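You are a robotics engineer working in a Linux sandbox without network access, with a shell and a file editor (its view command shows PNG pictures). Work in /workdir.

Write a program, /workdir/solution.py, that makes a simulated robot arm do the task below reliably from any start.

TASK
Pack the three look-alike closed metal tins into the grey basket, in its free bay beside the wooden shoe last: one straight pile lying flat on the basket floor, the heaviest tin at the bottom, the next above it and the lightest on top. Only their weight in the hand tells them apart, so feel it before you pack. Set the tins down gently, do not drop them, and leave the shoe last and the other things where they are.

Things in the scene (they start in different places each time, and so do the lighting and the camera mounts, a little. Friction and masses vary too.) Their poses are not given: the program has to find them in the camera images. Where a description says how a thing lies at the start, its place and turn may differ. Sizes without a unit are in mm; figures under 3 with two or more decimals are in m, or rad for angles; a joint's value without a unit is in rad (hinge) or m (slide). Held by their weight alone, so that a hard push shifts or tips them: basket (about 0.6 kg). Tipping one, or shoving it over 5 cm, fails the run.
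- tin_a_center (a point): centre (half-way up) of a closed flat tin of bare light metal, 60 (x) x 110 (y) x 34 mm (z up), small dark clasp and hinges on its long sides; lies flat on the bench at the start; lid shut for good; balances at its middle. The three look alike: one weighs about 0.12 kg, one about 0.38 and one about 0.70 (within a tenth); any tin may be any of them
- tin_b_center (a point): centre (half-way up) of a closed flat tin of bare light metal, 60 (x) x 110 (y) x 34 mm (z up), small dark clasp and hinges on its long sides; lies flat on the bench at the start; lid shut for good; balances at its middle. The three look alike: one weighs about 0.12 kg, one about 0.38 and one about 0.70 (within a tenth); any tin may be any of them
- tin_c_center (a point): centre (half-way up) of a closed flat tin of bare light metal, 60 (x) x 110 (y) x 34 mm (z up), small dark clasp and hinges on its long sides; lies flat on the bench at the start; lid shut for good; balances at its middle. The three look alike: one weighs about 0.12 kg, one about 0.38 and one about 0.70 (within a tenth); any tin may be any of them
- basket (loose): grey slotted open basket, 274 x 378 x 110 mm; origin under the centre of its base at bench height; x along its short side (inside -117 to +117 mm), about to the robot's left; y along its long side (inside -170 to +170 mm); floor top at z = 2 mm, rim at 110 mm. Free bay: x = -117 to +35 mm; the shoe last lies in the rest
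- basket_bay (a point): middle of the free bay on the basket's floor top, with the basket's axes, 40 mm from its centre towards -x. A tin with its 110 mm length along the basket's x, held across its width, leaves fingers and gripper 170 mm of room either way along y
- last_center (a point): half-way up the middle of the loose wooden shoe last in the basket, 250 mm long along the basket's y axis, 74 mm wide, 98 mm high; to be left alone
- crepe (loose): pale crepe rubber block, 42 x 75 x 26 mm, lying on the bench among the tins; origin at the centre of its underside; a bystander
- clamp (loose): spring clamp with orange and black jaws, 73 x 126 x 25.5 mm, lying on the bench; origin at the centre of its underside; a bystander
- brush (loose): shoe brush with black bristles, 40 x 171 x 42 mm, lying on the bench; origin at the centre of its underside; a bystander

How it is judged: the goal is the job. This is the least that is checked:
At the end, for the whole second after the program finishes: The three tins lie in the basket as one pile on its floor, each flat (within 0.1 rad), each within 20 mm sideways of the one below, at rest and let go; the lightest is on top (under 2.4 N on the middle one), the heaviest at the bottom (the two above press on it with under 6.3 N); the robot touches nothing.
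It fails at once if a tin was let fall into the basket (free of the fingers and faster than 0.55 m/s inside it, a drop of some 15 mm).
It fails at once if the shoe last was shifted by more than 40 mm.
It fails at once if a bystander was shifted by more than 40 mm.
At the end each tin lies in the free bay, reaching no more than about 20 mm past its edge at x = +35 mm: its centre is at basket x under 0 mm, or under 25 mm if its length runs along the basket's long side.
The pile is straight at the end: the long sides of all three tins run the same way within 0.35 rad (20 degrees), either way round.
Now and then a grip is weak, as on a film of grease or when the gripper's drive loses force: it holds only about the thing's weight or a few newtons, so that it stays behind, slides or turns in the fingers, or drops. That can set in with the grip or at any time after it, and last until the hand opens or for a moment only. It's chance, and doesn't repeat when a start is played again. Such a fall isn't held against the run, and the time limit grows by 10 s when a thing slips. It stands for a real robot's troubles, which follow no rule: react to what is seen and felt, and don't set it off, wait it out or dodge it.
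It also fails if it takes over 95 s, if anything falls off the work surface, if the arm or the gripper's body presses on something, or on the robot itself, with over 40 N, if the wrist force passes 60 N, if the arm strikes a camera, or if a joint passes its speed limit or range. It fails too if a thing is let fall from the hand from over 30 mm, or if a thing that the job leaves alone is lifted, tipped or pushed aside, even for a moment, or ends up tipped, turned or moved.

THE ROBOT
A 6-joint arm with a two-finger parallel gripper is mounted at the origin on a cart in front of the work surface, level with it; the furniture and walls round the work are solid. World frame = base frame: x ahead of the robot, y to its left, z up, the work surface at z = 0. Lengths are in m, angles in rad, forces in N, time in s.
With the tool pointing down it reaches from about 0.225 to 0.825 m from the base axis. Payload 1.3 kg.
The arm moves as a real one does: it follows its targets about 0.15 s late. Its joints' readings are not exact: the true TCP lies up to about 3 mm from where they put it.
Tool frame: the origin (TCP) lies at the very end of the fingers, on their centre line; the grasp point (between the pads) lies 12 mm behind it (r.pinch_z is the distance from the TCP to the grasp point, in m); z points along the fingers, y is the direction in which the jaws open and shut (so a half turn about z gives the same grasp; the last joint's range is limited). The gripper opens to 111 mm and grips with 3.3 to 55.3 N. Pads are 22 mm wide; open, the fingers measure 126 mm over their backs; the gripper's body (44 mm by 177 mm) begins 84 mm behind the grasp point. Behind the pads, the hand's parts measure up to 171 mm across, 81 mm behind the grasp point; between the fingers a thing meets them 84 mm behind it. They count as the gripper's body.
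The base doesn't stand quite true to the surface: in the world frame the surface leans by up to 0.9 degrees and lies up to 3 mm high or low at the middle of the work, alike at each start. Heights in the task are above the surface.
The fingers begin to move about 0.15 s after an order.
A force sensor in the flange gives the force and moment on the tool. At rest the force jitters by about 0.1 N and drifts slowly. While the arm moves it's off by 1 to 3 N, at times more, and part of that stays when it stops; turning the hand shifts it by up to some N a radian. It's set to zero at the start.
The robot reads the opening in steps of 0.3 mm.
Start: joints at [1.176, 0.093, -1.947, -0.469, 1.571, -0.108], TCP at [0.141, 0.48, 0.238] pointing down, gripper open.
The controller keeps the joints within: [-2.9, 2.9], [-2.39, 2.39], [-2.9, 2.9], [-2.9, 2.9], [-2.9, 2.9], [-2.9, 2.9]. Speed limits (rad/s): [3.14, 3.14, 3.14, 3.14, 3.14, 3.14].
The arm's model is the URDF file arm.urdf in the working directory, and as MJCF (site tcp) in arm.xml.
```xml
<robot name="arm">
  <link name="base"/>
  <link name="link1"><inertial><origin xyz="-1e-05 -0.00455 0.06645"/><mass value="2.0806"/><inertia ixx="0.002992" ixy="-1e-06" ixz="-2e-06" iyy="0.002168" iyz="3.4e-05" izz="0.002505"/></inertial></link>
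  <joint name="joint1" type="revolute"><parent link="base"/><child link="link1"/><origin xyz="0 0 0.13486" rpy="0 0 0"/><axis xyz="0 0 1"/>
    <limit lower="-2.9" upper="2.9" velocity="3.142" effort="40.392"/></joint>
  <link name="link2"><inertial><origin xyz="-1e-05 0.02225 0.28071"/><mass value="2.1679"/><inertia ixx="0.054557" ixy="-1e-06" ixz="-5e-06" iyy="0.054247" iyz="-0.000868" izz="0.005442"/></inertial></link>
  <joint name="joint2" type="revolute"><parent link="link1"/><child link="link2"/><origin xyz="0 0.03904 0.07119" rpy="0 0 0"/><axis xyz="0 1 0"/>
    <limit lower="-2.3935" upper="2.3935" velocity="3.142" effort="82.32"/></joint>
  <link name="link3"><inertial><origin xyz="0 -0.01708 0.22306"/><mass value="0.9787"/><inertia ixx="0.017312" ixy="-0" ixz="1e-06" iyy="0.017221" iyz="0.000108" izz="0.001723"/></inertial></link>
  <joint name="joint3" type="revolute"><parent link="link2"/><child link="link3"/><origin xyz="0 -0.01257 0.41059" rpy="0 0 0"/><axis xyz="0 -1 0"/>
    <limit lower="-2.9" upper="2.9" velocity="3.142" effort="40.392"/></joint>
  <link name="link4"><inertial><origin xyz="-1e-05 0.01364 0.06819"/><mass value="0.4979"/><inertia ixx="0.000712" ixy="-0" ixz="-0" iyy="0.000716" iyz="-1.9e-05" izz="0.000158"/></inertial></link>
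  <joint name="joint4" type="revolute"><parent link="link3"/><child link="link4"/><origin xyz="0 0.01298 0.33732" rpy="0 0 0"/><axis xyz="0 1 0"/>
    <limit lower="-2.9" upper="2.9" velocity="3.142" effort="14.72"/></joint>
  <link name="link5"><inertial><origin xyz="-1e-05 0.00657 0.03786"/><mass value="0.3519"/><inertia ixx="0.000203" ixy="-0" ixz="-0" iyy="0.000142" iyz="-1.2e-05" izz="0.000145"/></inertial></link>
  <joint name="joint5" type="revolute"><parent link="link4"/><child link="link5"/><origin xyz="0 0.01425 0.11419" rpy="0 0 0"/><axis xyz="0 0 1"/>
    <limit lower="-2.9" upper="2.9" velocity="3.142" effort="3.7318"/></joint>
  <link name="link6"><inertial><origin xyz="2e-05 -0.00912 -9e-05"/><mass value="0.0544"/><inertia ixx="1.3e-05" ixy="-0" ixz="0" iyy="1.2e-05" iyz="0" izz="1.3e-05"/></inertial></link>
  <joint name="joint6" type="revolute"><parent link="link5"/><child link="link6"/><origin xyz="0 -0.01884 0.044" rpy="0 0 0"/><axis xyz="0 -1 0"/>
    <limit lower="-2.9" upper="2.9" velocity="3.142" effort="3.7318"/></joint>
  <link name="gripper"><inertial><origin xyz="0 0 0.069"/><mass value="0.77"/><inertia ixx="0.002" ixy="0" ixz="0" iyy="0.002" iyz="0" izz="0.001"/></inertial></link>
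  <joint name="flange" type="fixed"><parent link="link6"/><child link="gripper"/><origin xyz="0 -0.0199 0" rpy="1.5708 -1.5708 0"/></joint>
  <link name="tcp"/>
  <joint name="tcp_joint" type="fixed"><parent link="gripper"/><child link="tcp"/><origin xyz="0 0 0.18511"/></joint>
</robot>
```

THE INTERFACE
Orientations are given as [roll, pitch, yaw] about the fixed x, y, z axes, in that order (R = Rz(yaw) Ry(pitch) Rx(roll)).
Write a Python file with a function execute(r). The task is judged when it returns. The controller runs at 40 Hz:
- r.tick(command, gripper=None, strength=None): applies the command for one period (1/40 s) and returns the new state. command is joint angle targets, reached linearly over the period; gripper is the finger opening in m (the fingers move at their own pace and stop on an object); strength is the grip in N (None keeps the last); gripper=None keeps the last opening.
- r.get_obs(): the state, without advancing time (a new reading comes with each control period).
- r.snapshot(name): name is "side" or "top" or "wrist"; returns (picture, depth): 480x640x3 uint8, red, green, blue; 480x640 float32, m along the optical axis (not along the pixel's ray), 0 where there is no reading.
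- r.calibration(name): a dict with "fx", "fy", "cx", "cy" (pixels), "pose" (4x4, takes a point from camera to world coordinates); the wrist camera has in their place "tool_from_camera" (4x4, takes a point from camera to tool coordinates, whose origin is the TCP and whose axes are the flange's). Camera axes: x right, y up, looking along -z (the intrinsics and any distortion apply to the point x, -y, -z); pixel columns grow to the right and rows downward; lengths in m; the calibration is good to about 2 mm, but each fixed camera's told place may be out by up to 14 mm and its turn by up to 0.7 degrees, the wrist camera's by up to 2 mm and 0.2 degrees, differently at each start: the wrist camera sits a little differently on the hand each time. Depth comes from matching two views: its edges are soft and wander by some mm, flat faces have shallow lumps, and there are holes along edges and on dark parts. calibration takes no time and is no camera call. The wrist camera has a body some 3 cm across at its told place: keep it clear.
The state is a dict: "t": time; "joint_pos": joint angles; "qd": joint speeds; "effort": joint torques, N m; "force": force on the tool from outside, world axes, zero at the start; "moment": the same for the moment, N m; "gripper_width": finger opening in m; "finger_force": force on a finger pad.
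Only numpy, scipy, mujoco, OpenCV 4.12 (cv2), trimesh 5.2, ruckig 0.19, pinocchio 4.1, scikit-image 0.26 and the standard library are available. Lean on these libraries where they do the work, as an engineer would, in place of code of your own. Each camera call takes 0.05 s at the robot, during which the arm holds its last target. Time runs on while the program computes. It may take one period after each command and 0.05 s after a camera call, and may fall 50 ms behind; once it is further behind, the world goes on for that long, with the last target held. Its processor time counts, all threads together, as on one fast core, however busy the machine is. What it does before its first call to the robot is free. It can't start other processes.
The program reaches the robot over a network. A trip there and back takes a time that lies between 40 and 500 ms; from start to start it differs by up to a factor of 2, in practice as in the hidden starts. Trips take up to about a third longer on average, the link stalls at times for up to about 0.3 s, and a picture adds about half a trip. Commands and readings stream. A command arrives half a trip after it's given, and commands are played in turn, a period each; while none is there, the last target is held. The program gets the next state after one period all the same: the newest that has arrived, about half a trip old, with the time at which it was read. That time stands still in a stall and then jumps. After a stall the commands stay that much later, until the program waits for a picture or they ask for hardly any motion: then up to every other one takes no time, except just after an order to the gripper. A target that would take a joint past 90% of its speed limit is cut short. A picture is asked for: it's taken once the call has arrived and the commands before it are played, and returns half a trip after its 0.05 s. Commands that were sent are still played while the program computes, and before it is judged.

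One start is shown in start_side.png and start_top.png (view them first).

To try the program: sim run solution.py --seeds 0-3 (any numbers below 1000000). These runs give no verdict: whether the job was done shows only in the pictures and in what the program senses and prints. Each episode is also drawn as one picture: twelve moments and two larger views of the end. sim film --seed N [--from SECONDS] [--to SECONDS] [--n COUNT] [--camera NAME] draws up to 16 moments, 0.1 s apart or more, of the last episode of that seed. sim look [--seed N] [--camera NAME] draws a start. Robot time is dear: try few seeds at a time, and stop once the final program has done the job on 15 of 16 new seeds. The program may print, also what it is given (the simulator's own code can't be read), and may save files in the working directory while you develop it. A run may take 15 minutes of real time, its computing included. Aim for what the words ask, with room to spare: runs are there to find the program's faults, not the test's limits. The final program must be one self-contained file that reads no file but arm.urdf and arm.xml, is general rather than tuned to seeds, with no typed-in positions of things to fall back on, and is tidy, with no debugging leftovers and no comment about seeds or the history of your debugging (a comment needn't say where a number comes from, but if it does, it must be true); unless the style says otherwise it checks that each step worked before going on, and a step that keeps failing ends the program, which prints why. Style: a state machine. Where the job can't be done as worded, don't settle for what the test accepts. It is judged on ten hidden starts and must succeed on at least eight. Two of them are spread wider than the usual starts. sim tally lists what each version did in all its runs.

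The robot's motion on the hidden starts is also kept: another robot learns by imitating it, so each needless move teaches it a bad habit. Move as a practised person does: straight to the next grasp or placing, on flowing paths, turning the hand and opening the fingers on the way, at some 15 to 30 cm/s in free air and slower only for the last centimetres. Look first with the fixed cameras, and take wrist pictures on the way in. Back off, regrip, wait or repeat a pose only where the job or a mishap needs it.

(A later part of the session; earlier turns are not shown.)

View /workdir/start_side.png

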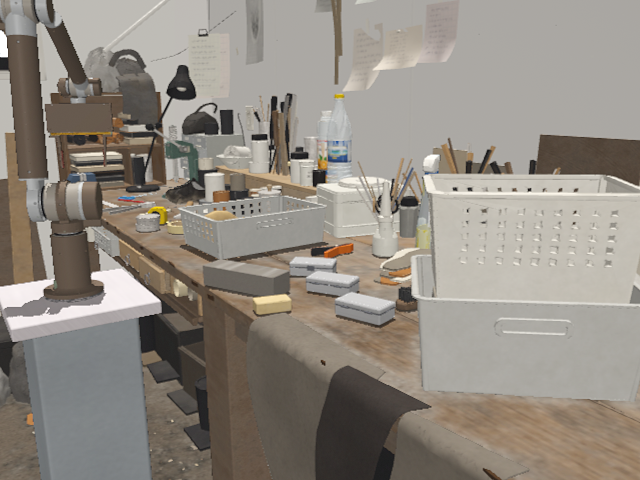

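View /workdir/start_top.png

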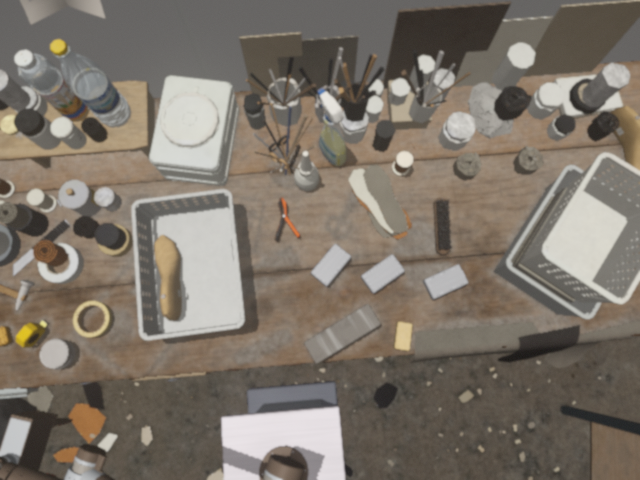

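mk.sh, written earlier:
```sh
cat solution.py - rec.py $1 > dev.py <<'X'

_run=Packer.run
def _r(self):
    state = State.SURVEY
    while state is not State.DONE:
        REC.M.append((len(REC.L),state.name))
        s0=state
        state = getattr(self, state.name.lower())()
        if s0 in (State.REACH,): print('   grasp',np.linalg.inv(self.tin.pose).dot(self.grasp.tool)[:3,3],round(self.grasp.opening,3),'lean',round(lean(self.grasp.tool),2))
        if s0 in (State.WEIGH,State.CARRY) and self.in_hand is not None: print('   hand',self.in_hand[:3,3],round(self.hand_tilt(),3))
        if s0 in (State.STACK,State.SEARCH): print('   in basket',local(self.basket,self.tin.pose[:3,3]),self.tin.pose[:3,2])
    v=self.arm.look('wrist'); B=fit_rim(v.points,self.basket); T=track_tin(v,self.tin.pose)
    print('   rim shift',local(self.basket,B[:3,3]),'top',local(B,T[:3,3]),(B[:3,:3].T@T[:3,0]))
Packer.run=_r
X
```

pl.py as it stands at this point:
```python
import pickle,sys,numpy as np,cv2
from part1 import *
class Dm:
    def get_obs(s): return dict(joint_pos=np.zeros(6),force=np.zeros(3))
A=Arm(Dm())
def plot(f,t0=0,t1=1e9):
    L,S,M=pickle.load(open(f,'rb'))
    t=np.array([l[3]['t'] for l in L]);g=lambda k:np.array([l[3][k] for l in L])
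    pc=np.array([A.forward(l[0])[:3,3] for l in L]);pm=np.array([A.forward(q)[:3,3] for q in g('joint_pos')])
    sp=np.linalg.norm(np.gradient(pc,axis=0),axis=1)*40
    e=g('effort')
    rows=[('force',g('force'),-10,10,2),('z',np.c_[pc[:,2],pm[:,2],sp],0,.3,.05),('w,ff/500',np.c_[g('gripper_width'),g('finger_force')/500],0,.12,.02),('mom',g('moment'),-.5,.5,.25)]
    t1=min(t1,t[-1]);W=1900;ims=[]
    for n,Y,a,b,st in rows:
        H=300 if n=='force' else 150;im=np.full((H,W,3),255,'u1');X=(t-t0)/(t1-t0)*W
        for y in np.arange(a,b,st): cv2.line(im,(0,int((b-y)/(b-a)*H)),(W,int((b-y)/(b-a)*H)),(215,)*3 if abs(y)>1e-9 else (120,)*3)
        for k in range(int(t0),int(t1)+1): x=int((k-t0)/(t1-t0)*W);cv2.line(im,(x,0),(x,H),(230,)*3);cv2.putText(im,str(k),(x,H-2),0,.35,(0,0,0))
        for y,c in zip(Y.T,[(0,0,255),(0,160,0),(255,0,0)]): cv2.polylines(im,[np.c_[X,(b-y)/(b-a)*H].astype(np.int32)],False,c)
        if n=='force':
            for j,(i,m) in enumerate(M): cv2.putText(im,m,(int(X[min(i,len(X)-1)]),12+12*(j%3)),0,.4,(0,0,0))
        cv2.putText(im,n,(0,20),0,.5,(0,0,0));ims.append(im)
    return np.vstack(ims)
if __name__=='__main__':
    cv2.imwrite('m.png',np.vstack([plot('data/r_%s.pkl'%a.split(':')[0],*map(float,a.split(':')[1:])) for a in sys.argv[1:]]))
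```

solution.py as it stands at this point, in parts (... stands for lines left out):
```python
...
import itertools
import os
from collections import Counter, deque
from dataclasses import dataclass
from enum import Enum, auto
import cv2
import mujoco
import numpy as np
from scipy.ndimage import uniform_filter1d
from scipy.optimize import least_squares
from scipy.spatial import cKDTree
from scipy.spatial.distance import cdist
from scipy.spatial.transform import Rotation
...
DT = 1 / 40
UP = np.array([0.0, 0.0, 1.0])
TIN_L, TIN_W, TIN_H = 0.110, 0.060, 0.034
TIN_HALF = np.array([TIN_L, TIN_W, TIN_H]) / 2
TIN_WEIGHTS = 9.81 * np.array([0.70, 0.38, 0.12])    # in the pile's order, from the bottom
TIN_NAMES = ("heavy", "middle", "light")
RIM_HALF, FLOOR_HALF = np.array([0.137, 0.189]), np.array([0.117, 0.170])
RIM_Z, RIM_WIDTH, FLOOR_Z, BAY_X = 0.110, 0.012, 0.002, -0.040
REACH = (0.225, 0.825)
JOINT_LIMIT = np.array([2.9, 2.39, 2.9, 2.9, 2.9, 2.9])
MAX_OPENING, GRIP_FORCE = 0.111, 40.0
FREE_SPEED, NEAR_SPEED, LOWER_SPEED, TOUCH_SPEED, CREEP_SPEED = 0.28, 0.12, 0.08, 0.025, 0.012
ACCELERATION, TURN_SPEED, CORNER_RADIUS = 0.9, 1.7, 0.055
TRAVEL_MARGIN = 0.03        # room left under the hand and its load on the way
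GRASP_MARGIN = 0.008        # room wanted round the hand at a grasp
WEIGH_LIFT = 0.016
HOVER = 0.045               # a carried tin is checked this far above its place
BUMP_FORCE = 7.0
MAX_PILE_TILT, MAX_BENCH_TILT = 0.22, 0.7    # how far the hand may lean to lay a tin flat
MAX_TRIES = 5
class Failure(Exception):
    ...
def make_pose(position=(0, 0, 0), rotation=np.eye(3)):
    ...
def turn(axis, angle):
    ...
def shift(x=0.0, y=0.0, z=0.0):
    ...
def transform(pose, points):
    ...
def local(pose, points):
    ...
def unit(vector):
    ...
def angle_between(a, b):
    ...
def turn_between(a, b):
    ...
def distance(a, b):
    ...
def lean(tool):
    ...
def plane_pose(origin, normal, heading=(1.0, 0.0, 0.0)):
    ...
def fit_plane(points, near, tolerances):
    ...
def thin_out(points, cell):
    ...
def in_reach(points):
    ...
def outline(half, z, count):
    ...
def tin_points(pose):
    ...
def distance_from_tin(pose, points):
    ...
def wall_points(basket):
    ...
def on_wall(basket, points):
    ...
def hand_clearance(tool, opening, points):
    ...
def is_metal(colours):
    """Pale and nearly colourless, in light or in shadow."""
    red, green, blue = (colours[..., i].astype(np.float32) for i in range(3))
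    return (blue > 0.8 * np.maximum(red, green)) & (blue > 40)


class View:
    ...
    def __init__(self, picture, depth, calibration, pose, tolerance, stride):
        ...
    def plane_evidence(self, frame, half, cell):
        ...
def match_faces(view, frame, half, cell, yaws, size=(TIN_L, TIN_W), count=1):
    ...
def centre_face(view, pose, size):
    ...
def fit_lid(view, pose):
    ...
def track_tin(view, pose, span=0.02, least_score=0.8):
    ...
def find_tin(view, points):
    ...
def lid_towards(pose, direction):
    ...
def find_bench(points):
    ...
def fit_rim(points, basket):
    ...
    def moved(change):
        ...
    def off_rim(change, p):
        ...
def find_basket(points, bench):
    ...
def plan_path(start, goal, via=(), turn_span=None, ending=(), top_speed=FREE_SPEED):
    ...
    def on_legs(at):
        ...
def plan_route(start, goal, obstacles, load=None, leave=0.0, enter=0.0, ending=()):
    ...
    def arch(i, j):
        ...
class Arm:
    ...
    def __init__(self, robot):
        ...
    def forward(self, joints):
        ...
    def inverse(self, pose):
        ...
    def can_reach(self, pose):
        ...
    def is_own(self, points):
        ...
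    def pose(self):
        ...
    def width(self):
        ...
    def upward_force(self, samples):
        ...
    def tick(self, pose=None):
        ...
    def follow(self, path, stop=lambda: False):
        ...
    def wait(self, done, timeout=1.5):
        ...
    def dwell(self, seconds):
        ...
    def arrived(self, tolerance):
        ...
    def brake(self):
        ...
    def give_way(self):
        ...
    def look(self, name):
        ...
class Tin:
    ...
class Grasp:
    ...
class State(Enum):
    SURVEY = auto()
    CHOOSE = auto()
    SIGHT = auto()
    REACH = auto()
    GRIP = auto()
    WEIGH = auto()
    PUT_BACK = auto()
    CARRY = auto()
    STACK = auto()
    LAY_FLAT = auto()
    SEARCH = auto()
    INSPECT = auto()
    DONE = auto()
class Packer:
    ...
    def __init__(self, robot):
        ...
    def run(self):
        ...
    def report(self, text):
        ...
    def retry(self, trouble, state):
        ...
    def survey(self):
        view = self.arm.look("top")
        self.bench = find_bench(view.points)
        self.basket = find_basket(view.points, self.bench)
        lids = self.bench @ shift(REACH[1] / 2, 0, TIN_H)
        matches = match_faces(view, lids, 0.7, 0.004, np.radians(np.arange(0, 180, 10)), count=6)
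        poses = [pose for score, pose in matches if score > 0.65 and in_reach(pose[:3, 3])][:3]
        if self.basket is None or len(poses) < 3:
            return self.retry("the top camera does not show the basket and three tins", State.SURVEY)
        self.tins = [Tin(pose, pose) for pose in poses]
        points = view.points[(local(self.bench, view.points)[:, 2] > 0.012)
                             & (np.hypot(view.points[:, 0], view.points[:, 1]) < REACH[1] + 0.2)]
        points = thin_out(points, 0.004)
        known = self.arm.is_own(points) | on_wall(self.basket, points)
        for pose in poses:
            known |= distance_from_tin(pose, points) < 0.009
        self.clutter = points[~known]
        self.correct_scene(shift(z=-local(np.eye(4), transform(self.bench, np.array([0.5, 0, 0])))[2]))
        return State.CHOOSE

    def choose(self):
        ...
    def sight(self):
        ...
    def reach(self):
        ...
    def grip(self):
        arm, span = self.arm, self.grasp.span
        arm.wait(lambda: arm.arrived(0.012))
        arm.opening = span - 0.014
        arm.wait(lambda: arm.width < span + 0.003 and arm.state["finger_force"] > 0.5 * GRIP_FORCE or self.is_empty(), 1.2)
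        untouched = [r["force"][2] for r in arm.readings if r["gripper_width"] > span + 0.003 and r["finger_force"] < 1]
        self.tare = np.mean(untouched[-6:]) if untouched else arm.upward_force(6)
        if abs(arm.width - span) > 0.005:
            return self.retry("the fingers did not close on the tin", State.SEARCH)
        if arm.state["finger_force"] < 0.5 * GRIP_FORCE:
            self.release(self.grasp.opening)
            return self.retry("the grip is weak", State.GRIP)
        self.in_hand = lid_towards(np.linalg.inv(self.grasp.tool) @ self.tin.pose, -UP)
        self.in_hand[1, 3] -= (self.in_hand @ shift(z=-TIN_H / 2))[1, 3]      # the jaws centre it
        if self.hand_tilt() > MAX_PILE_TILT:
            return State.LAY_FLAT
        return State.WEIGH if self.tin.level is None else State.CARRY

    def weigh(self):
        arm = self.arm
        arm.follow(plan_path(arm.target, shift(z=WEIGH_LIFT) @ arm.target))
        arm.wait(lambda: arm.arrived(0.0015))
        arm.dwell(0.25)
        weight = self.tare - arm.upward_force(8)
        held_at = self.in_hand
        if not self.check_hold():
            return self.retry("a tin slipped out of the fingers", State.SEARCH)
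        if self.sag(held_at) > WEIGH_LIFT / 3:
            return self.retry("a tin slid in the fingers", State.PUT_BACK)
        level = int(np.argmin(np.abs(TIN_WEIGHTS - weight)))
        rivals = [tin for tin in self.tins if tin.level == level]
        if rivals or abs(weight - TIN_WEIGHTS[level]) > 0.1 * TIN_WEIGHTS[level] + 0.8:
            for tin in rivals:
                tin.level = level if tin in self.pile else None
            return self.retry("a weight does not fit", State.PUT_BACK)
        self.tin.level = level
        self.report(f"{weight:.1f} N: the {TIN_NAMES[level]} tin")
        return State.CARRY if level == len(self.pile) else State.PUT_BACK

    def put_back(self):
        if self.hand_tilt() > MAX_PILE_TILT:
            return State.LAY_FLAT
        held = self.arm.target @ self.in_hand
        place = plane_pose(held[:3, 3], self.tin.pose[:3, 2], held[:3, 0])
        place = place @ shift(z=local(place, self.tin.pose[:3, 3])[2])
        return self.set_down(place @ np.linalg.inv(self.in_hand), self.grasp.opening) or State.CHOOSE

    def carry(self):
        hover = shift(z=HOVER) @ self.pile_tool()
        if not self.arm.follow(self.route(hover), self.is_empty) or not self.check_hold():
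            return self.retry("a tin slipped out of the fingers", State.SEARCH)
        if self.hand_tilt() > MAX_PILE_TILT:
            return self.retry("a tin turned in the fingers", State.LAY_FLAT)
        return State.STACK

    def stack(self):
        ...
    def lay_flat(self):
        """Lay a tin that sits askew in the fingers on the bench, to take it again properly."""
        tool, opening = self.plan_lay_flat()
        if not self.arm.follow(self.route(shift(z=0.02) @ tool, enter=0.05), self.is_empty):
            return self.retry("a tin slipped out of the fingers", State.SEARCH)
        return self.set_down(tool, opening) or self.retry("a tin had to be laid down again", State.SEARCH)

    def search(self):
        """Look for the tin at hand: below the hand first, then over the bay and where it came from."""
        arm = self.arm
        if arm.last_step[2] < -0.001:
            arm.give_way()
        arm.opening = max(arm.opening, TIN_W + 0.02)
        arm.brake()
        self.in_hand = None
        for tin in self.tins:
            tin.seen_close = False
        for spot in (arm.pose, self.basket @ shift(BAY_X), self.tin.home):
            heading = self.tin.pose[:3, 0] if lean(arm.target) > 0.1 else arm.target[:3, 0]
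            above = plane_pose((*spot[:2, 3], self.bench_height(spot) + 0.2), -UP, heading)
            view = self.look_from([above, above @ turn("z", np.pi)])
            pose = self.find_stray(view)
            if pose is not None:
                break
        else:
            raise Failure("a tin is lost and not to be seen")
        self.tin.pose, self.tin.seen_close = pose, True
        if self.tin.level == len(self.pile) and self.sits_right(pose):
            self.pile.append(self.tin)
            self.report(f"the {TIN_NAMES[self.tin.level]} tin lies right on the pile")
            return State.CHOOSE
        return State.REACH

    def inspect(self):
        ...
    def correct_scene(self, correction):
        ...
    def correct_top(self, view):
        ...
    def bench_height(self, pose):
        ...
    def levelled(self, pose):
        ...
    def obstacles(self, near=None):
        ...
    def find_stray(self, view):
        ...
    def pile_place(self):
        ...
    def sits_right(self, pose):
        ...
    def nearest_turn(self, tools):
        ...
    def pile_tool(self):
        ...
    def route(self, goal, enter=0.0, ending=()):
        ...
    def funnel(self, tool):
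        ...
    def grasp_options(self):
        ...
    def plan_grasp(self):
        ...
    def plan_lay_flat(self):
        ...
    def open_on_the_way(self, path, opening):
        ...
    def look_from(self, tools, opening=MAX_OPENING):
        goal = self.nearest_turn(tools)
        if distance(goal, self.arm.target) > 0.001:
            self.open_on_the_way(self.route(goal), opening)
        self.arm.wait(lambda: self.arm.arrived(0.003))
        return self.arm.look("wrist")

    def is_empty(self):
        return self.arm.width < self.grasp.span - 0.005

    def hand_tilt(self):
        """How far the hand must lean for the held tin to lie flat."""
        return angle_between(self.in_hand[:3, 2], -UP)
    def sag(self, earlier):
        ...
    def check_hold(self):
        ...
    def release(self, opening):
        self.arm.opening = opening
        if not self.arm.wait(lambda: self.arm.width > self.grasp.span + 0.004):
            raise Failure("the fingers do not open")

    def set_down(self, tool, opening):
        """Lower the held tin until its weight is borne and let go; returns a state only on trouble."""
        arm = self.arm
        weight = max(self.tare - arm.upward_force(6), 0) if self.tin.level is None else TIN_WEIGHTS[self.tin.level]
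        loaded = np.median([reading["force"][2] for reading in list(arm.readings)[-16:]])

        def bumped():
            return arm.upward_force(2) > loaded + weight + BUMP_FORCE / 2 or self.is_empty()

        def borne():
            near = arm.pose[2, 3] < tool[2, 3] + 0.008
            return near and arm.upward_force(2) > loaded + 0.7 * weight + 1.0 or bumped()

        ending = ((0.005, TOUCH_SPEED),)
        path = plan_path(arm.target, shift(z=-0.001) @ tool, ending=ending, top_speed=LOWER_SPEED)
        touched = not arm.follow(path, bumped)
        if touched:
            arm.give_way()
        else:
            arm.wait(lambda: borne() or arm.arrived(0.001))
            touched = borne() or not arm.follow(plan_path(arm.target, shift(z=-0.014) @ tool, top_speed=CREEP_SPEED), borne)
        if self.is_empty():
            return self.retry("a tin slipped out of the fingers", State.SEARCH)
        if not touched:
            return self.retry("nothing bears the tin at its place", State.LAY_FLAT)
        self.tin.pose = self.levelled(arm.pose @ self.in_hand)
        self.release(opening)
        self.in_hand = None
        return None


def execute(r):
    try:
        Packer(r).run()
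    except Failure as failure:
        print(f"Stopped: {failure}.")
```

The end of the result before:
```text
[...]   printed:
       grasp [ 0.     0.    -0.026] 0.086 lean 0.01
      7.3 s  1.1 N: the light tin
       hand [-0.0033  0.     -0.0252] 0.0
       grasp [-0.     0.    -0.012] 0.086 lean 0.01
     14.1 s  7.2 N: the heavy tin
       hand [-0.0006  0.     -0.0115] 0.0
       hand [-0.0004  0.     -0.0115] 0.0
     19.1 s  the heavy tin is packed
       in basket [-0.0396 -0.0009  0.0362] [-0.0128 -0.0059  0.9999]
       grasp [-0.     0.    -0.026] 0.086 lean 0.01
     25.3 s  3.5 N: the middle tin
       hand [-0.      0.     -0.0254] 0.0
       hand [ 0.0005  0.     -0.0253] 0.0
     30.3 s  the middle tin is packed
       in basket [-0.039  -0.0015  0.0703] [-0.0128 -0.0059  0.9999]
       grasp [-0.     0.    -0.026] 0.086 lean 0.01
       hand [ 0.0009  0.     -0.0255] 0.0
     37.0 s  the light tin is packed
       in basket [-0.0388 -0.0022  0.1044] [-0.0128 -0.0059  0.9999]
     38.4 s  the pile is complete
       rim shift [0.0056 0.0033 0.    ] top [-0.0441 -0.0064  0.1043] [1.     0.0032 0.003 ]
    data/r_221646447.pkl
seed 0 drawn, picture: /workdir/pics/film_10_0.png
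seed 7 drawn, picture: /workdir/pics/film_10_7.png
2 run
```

```bash
cd /workdir; python3 pl.py 221671794:0:30 221646447
```

View /workdir/m.png

View /workdir/pics/film_10_7.png

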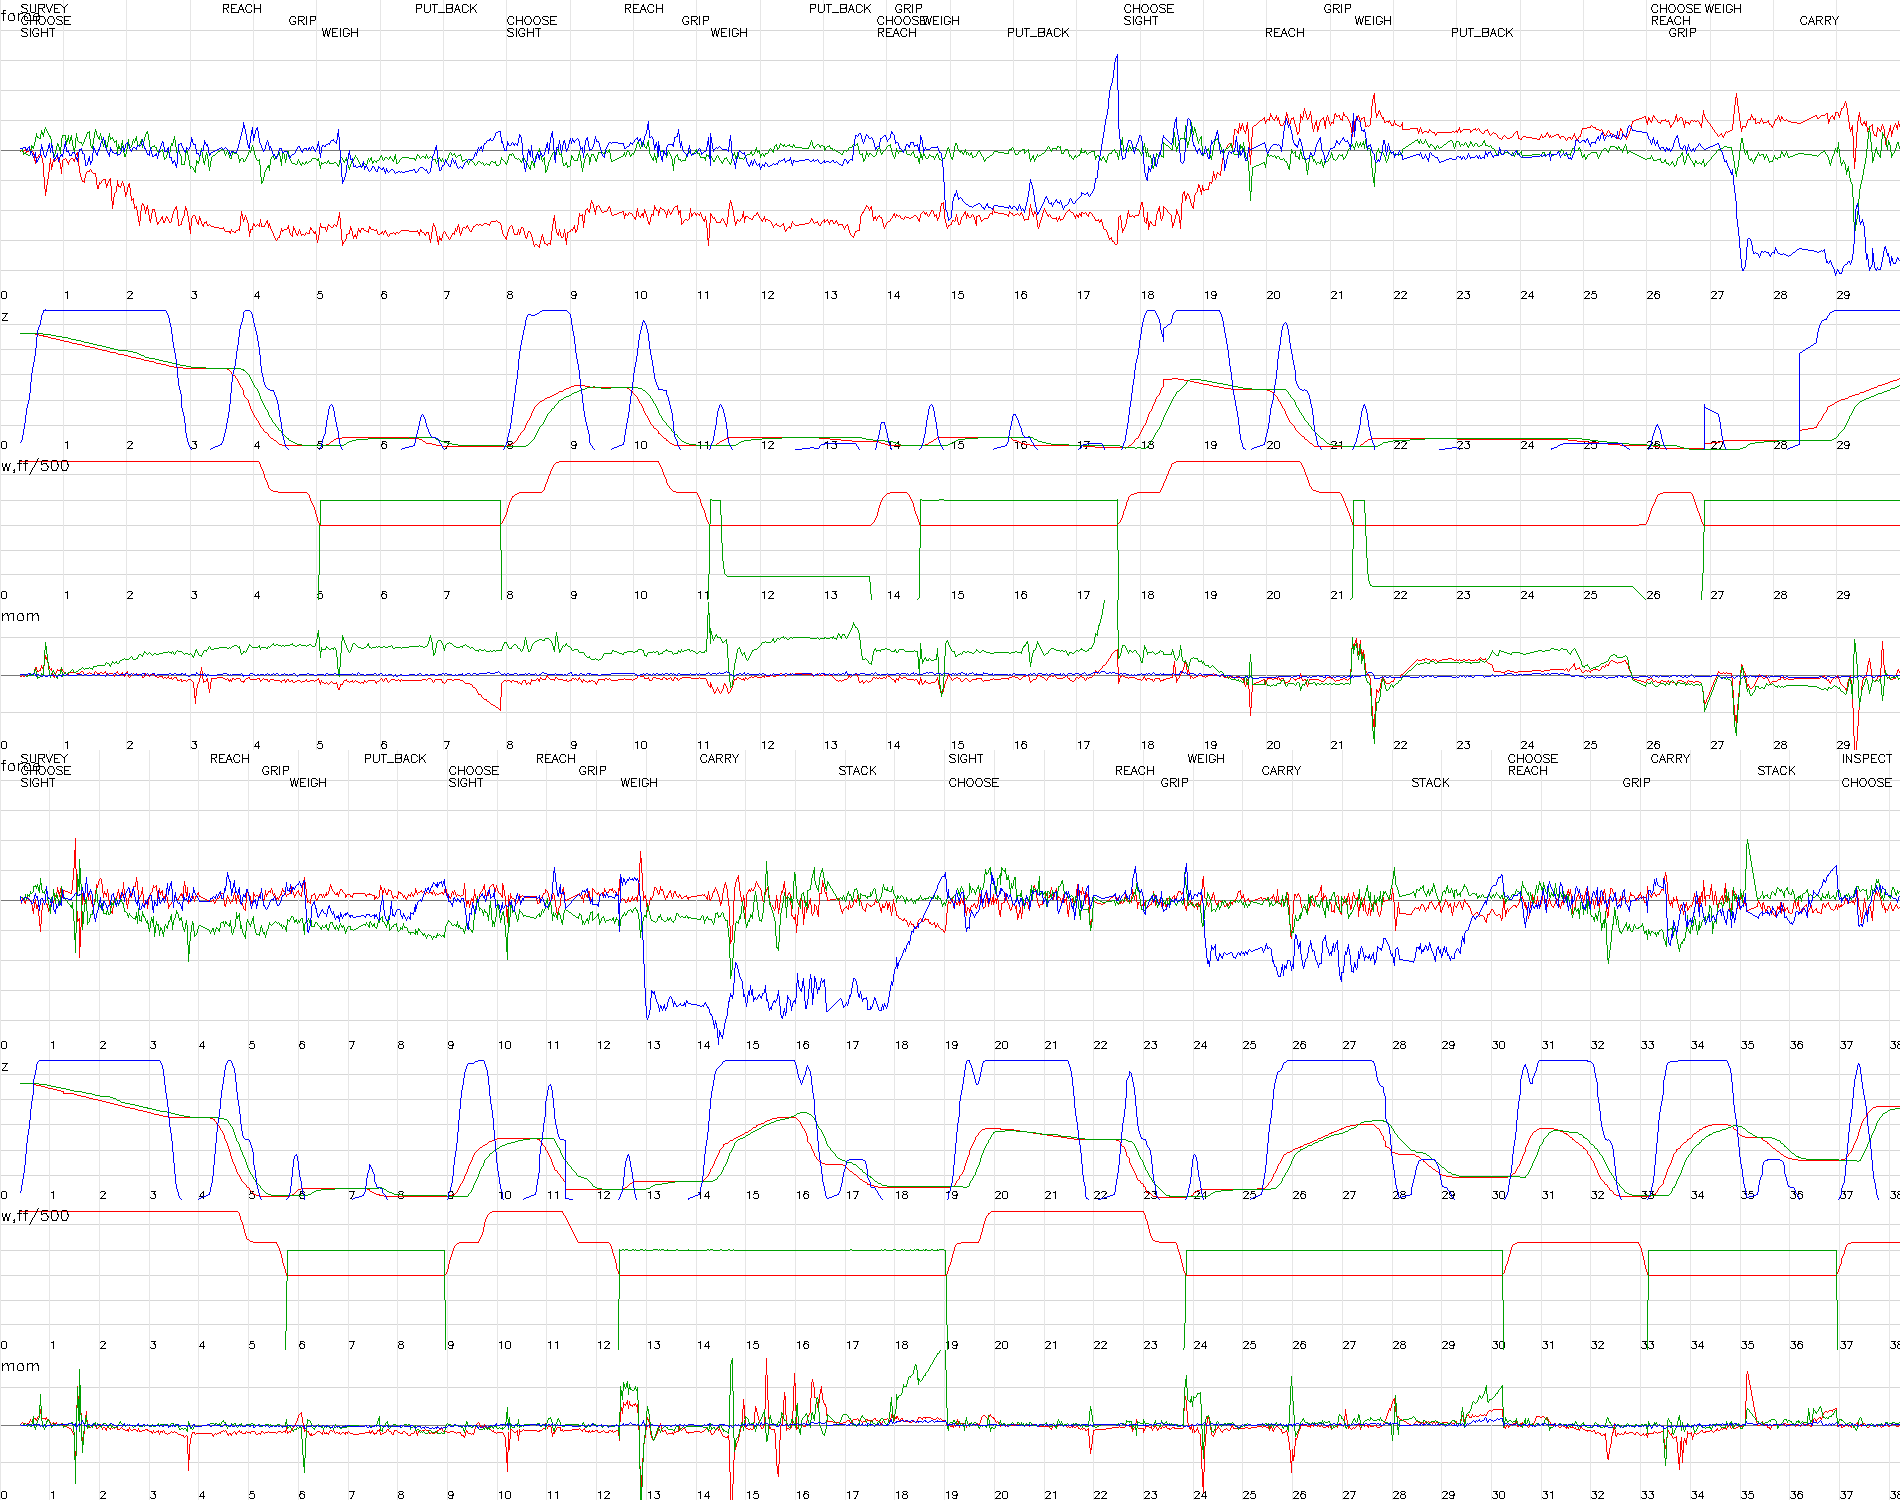

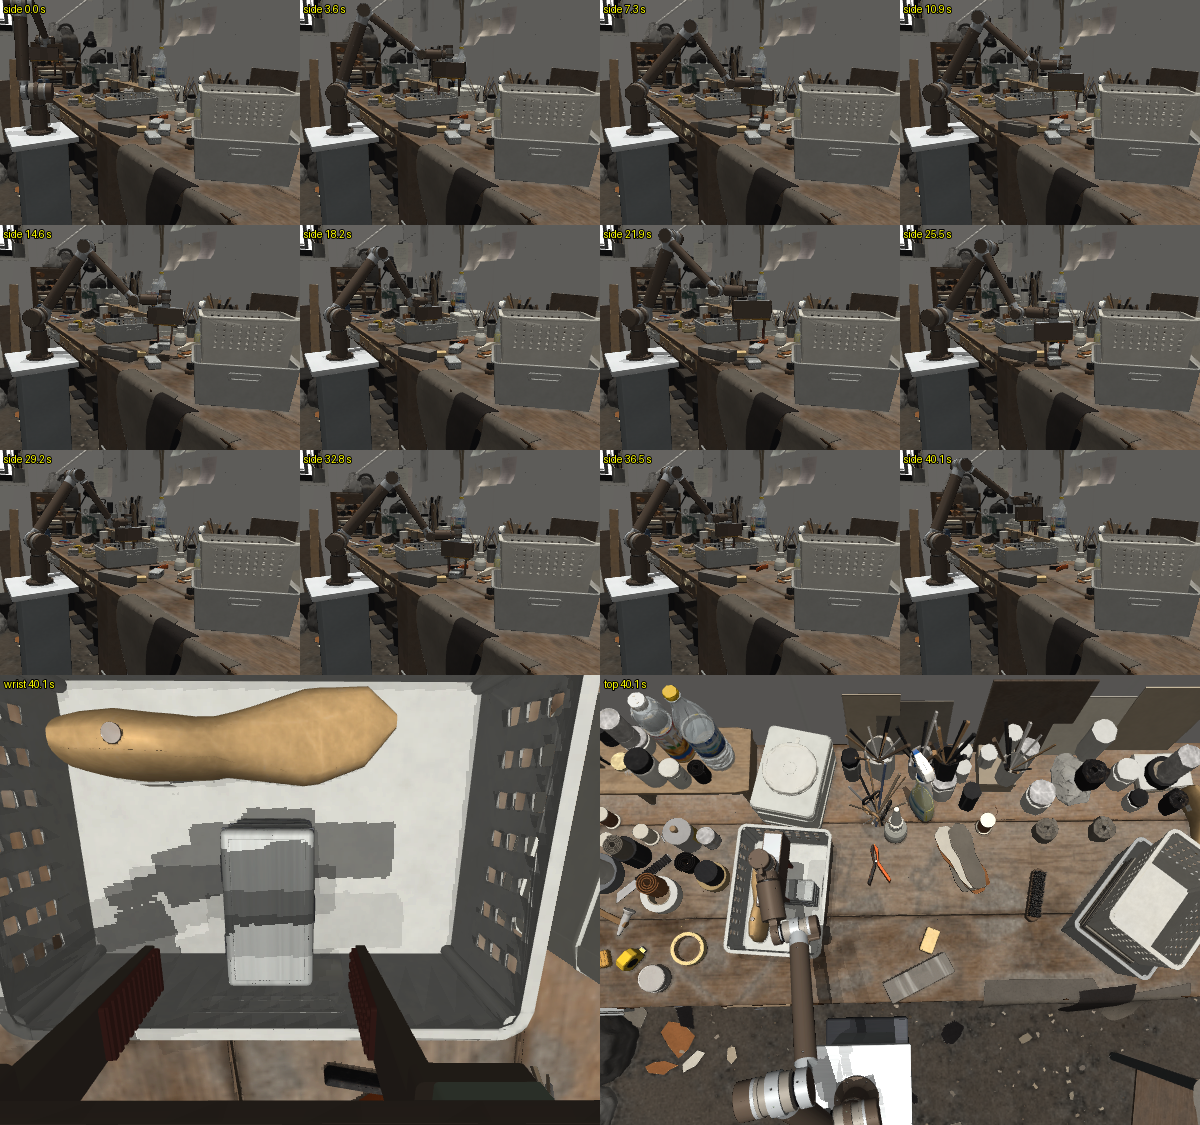

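```bash
cd /workdir; cat > sn.py <<'E'
import pickle,sys,numpy as np,cv2
L,S,M=pickle.load(open('data/r_%s.pkl'%sys.argv[1],'rb'))
if len(sys.argv)>2: S=[S[int(i)] for i in sys.argv[2].split(',')]
I=[]
for k,s in enumerate(S):
    im=np.ascontiguousarray(s[2][0][...,::-1]);cv2.putText(im,'%d t=%.1f'%(k,s[5]['t']),(5,25),0,.9,(0,255,255),2);I.append(cv2.resize(im,(480,360),interpolation=cv2.INTER_AREA))
while len(I)%4: I.append(I[0]*0)
cv2.imwrite('m.png',np.vstack([np.hstack(I[k:k+4]) for k in range(0,len(I),4)]))
E
python3 sn.py 221646447
```

View /workdir/m.png

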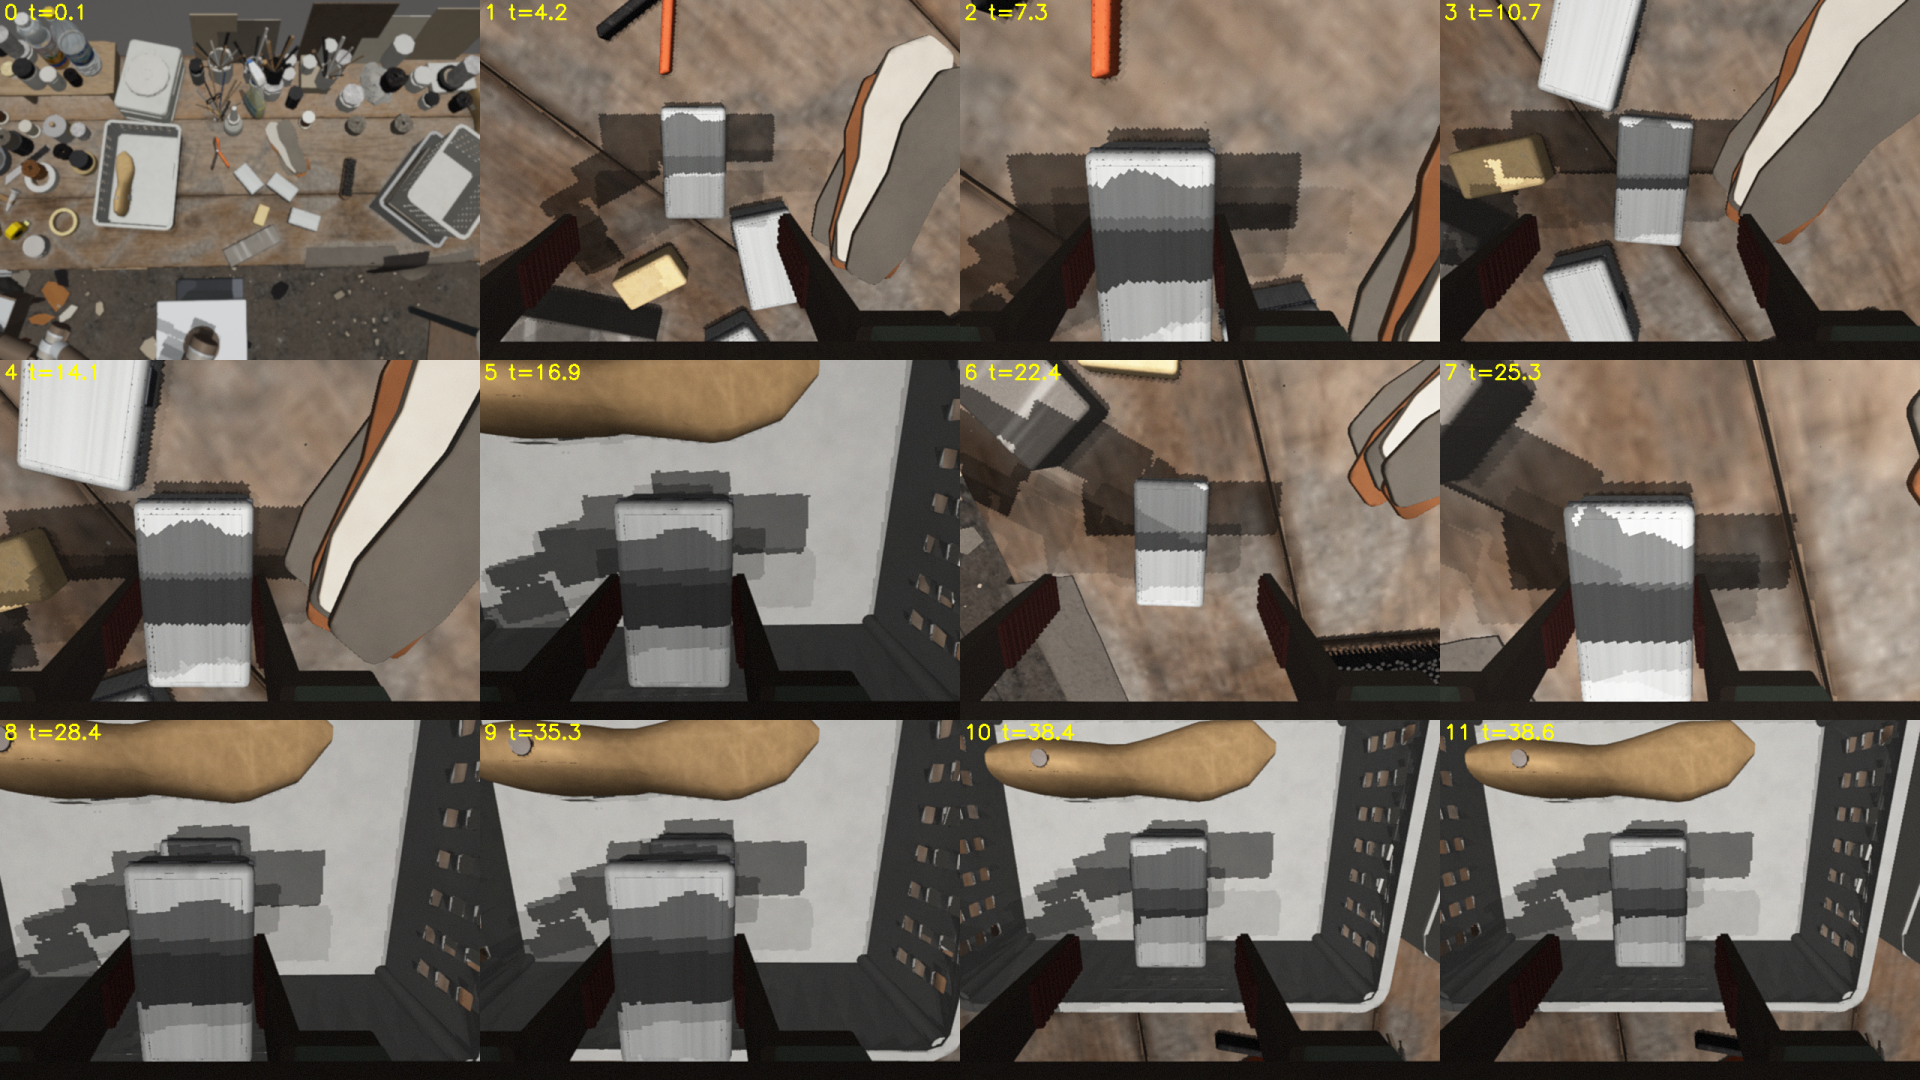

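```bash
cd /workdir; python3 - <<'E'
s=open('solution.py').read()
def rep(a,b):
    global s
    assert s.count(a)==1,(s.count(a),a)
    s=s.replace(a,b)
rep('''"""Pale and nearly colourless, in light or in shadow."""''','''"""Nearly colourless, in light or in deep shadow."""''')
rep("return (blue > 0.8 * np.maximum(red, green)) & (blue > 40)","return blue > 0.8 * np.maximum(red, green) - 3")
rep('''        self.correct_scene(shift(z=-local(np.eye(4), transform(self.bench, np.array([0.5, 0, 0])))[2]))
''','''        self.correct_scene(shift(z=TIN_H - np.mean([pose[2, 3] for pose in poses])))      # the bench is near z = 0
''')
rep('''        arm.follow(plan_path(arm.target, shift(z=WEIGH_LIFT) @ arm.target))
        arm.wait(lambda: arm.arrived(0.0015))
        arm.dwell(0.25)
        weight = self.tare - arm.upward_force(8)
        held_at = self.in_hand
        if not self.check_hold():
            return self.retry("a tin slipped out of the fingers", State.SEARCH)
        if self.sag(held_at) > WEIGH_LIFT / 3:
''','''        arm.follow(plan_path(arm.target, shift(z=WEIGH_LIFT) @ arm.target))
        arm.wait(lambda: arm.arrived(0.005))
        arm.dwell(0.3)
        weight = self.tare - arm.upward_force(8)
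        held_at = self.in_hand
        if not self.check_hold():
            return self.retry("a tin slipped out of the fingers", State.SEARCH)
        if self.sag(held_at) > WEIGH_LIFT / 3 or self.is_weak():
''')
rep('''        return self.set_down(place @ np.linalg.inv(self.in_hand), self.grasp.opening) or State.CHOOSE
''','''        if local(place, tin_points(held))[:, 2].min() < 0.003 - TIN_H and self.hand_tilt() < 0.05:
            self.release(self.grasp.opening)      # it has stayed on the bench
        else:
            trouble = self.set_down(place @ np.linalg.inv(self.in_hand), self.grasp.opening)
            if trouble:
                return trouble
        self.tin.pose = place
        return State.CHOOSE
''')
rep('''        if not self.arm.follow(self.route(hover), self.is_empty) or not self.check_hold():
            return self.retry("a tin slipped out of the fingers", State.SEARCH)
        if self.hand_tilt() > MAX_PILE_TILT:
            return self.retry("a tin turned in the fingers", State.LAY_FLAT)
        return State.STACK
''','''        faltered = False

        def upset():
            """The tin is gone, or the grip has come back after faltering and may now hold it askew."""
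            nonlocal faltered
            faltered |= self.is_weak()
            return self.is_empty() or faltered and not self.is_weak()

        there = self.arm.follow(self.route(hover), upset)
        if not there:
            self.halt()
        if self.is_empty() or not self.check_hold():
            return self.retry("a tin slipped out of the fingers", State.SEARCH)
        if self.hand_tilt() > MAX_PILE_TILT:
            return self.retry("a tin turned in the fingers", State.LAY_FLAT)
        return State.STACK if there else self.retry("the grip faltered", State.CARRY)
''')
rep('''self.route(shift(z=0.02) @ tool, enter=0.05), self.is_empty):
''','''self.route(shift(z=HOVER) @ tool, enter=0.03), self.is_empty):
            self.halt()
''')
rep('''        if arm.last_step[2] < -0.001:
            arm.give_way()
        arm.opening = max(arm.opening, TIN_W + 0.02)
        arm.brake()
''','''        arm.opening = max(arm.opening, TIN_W + 0.02)
''')
rep("for spot in (arm.pose, self.basket @ shift(BAY_X), self.tin.home):","for spot, height in ((arm.target, 0.17), (self.basket @ shift(BAY_X), 0.24), (self.tin.home, 0.24)):")
rep("self.bench_height(spot) + 0.2)","self.bench_height(spot) + height)")
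rep('''    def is_empty(self):''','''    def halt(self):
        """Break off a move with a tin; if it has fallen, keep the fingers from coming down on it."""
        if self.is_empty():
            self.arm.opening = TIN_W + 0.02
        self.arm.brake()

    def is_weak(self):
        return self.arm.state["finger_force"] < 0.5 * GRIP_FORCE

    def is_empty(self):''')
rep('''        if not there:
            self.halt()
        if self.is_empty() or not self.check_hold():''','''        gone = self.is_empty()
        if not there:
            self.halt()
        if gone or not self.check_hold():''')
rep('''arm.width < span + 0.003 and arm.state["finger_force"] > 0.5 * GRIP_FORCE or self.is_empty(), 1.2)''','''arm.width < span + 0.003 and not self.is_weak() or self.is_empty(), 1.2)''')
rep('''        if arm.state["finger_force"] < 0.5 * GRIP_FORCE:
            self.release''','''        if self.is_weak():
            self.release''')
rep('''            raise Failure("the fingers do not open")
''','''            raise Failure("the fingers do not open")
        self.in_hand = None
''')
a=s.index("        ending = ((0.005, TOUCH_SPEED),)");b=s.index("def execute")
s=s[:a]+'''        path = plan_path(arm.target, shift(z=-0.0015) @ tool, ending=((0.005, TOUCH_SPEED),), top_speed=LOWER_SPEED)
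        touched = not arm.follow(path, bumped)
        if not touched:
            arm.wait(lambda: borne() or arm.arrived(0.001), 0.7)
            touched = borne() or not arm.follow(plan_path(arm.target, shift(z=-0.014) @ tool, top_speed=CREEP_SPEED), borne)
        gone = self.is_empty()
        if gone or touched:
            arm.opening = opening
        if bumped():
            arm.give_way()
        if gone:
            return self.retry("a tin slipped out of the fingers", State.SEARCH)
        if not touched:
            return self.retry("nothing bears the tin at its place", State.LAY_FLAT)
        self.tin.pose = self.levelled(arm.pose @ self.in_hand)
        self.release(opening)
        return None


'''+s[b:]
rep("loaded + 0.7 * weight + 1.0","loaded + 0.4 * weight + 1.0")
open('solution.py','w').write(s)
E
sh mk.sh; sim run dev.py --seeds 8,1,2,4
```

```text
seed 8: ran (40.63 s, 0.54 s of it while the program computed)
  peaks (forces smoothed over 0.04 s; joint_speed as a share of its limit): {'wrist_N': 9.08, 'joint_speed': 0.7}
  printed:
       grasp [-0.008  0.    -0.012] 0.07 lean 0.02
      6.3 s  1.5 N: the light tin
       hand [-0.0085  0.     -0.0109] 0.0
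       grasp [-0.     0.    -0.026] 0.086 lean 0.02
     12.6 s  3.9 N: the middle tin
       hand [-0.0016  0.     -0.0252] 0.0
       grasp [ 0.     0.    -0.026] 0.086 lean 0.02
     19.2 s  7.1 N: the heavy tin
       hand [-0.0008  0.     -0.0253] 0.0
     22.2 s  the grip faltered
       hand [-0.0006  0.     -0.0209] 0.0
       hand [-0.0005  0.     -0.0208] 0.0
     24.7 s  the heavy tin is packed
       in basket [-0.0399 -0.0016  0.0335] [-0.0126 -0.0191  0.9997]
       grasp [-0.    -0.    -0.026] 0.086 lean 0.02
       hand [ 0.0038  0.     -0.0256] 0.0
     31.7 s  the middle tin is packed
       in basket [-0.0399 -0.0023  0.0674] [-0.0126 -0.0191  0.9997]
       grasp [ 0.008 -0.    -0.012] 0.07 lean 0.02
     34.8 s  the grip faltered
       hand [-0.008   0.     -0.0077] 0.043
       hand [-0.008   0.     -0.0076] 0.044
     37.8 s  the light tin is packed
       in basket [-0.0397 -0.0032  0.1017] [-0.0126 -0.0191  0.9997]
     39.0 s  the pile is complete
       rim shift [0.0008 0.0001 0.    ] top [-0.0394 -0.0037  0.1017] [-1.      0.005   0.0055]
    data/r_221861793.pkl
seed 1: ran (40.52 s, 0.98 s of it while the program computed)
  peaks (forces smoothed over 0.04 s; joint_speed as a share of its limit): {'wrist_N': 8.01, 'joint_speed': 0.47}
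  printed:
       grasp [-0.     0.    -0.026] 0.086 lean 0.01
      6.8 s  1.7 N: the light tin
       hand [-0.0009  0.     -0.0253] 0.0
       grasp [ 0.    -0.    -0.026] 0.086 lean 0.01
     11.2 s  4.2 N: the middle tin
       hand [-0.0004  0.     -0.0248] 0.0
       grasp [-0.    -0.004 -0.026] 0.094 lean 0.01
     18.1 s  6.9 N: the heavy tin
       hand [-0.0028  0.     -0.0255] 0.0
       hand [-0.0026  0.     -0.0255] 0.0
     23.2 s  the heavy tin is packed
       in basket [-0.0394 -0.001   0.0361] [-0.0126 -0.0062  0.9999]
       grasp [ 0.     0.    -0.026] 0.086 lean 0.01
       hand [ 0.0028  0.     -0.0248] 0.0
     30.3 s  the middle tin is packed
       in basket [-0.0398 -0.0023  0.0703] [-0.0126 -0.0062  0.9999]
       grasp [-0.     0.    -0.026] 0.086 lean 0.01
       hand [ 0.001   0.     -0.0253] 0.0
     37.1 s  the light tin is packed
       in basket [-0.0393 -0.0032  0.1044] [-0.0126 -0.0062  0.9999]
     38.5 s  the pile is complete
       rim shift [ 0.0003 -0.0019  0.    ] top [-0.0387 -0.0023  0.1044] [-0.9999 -0.0101 -0.0079]
    data/r_221845016.pkl
seed 2: ran (36.78 s, 0.69 s of it while the program computed)
  peaks (forces smoothed over 0.04 s; joint_speed as a share of its limit): {'wrist_N': 8.26, 'joint_speed': 0.27}
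  printed:
       grasp [ 0.     0.    -0.026] 0.086 lean 0.02
      7.0 s  7.3 N: the heavy tin
       hand [-0.0019  0.     -0.0251] 0.0
       hand [-0.0018  0.     -0.0251] 0.0
     10.8 s  the heavy tin is packed
       in basket [-0.0393 -0.0011  0.0342] [-0.0123 -0.0152  0.9998]
       grasp [ 0.    -0.004 -0.026] 0.094 lean 0.02
     16.1 s  1.1 N: the light tin
       hand [-0.0004  0.     -0.025 ] 0.0
       grasp [-0.     0.    -0.026] 0.086 lean 0.02
     22.3 s  4.1 N: the middle tin
       hand [-0.0012  0.     -0.0248] 0.0
       hand [-0.0014  0.     -0.0248] 0.0
     26.6 s  the middle tin is packed
       in basket [-0.0384 -0.0017  0.0683] [-0.0123 -0.0152  0.9998]
       grasp [ 0.     0.    -0.026] 0.086 lean 0.02
       hand [ 0.0015  0.     -0.0249] 0.0
     33.7 s  the light tin is packed
       in basket [-0.0373 -0.002   0.1022] [-0.0123 -0.0152  0.9998]
     35.0 s  the pile is complete
       rim shift [ 0.0012  0.0101 -0.    ] top [-0.0386 -0.0143  0.1026] [ 1.     -0.0028 -0.0038]
    data/r_221845323.pkl
seed 4: ran (38.36 s, 0.66 s of it while the program computed)
  peaks (forces smoothed over 0.04 s; joint_speed as a share of its limit): {'wrist_N': 8.94, 'joint_speed': 0.62}
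  printed:
       grasp [ 0.    -0.    -0.026] 0.086 lean 0.02
      6.8 s  1.2 N: the light tin
       hand [-0.0011  0.     -0.0253] 0.0
       grasp [ 0.     0.    -0.026] 0.086 lean 0.02
     12.3 s  4.2 N: the middle tin
       hand [-0.0015  0.     -0.025 ] 0.0
       grasp [-0.     0.    -0.026] 0.086 lean 0.02
     18.6 s  8.0 N: the heavy tin
       hand [-0.      0.     -0.0253] 0.0
       hand [ 0.0001  0.     -0.0253] 0.0
     23.3 s  the heavy tin is packed
       in basket [-0.0393 -0.001   0.0346] [-0.0116 -0.0159  0.9998]
       grasp [ 0.     0.    -0.026] 0.086 lean 0.02
       hand [ 0.0011  0.     -0.0251] 0.0
     29.8 s  the middle tin is packed
       in basket [-0.0392 -0.002   0.0687] [-0.0116 -0.0159  0.9998]
       grasp [ 0.    -0.    -0.026] 0.086 lean 0.02
       hand [ 0.0011  0.     -0.0253] 0.0
     35.6 s  the light tin is packed
       in basket [-0.0392 -0.002   0.1026] [-0.0116 -0.0159  0.9998]
     36.8 s  the pile is complete
       rim shift [0.0023 0.0068 0.    ] top [-0.041  -0.01    0.1028] [ 0.9998 -0.0204 -0.0052]
    data/r_221850811.pkl
seed 1 drawn, picture: /workdir/pics/film_14_1.png
seed 2 drawn, picture: /workdir/pics/film_14_2.png
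seed 4 drawn, picture: /workdir/pics/film_14_4.png
seed 8 drawn, picture: /workdir/pics/film_14_8.png
4 run
```

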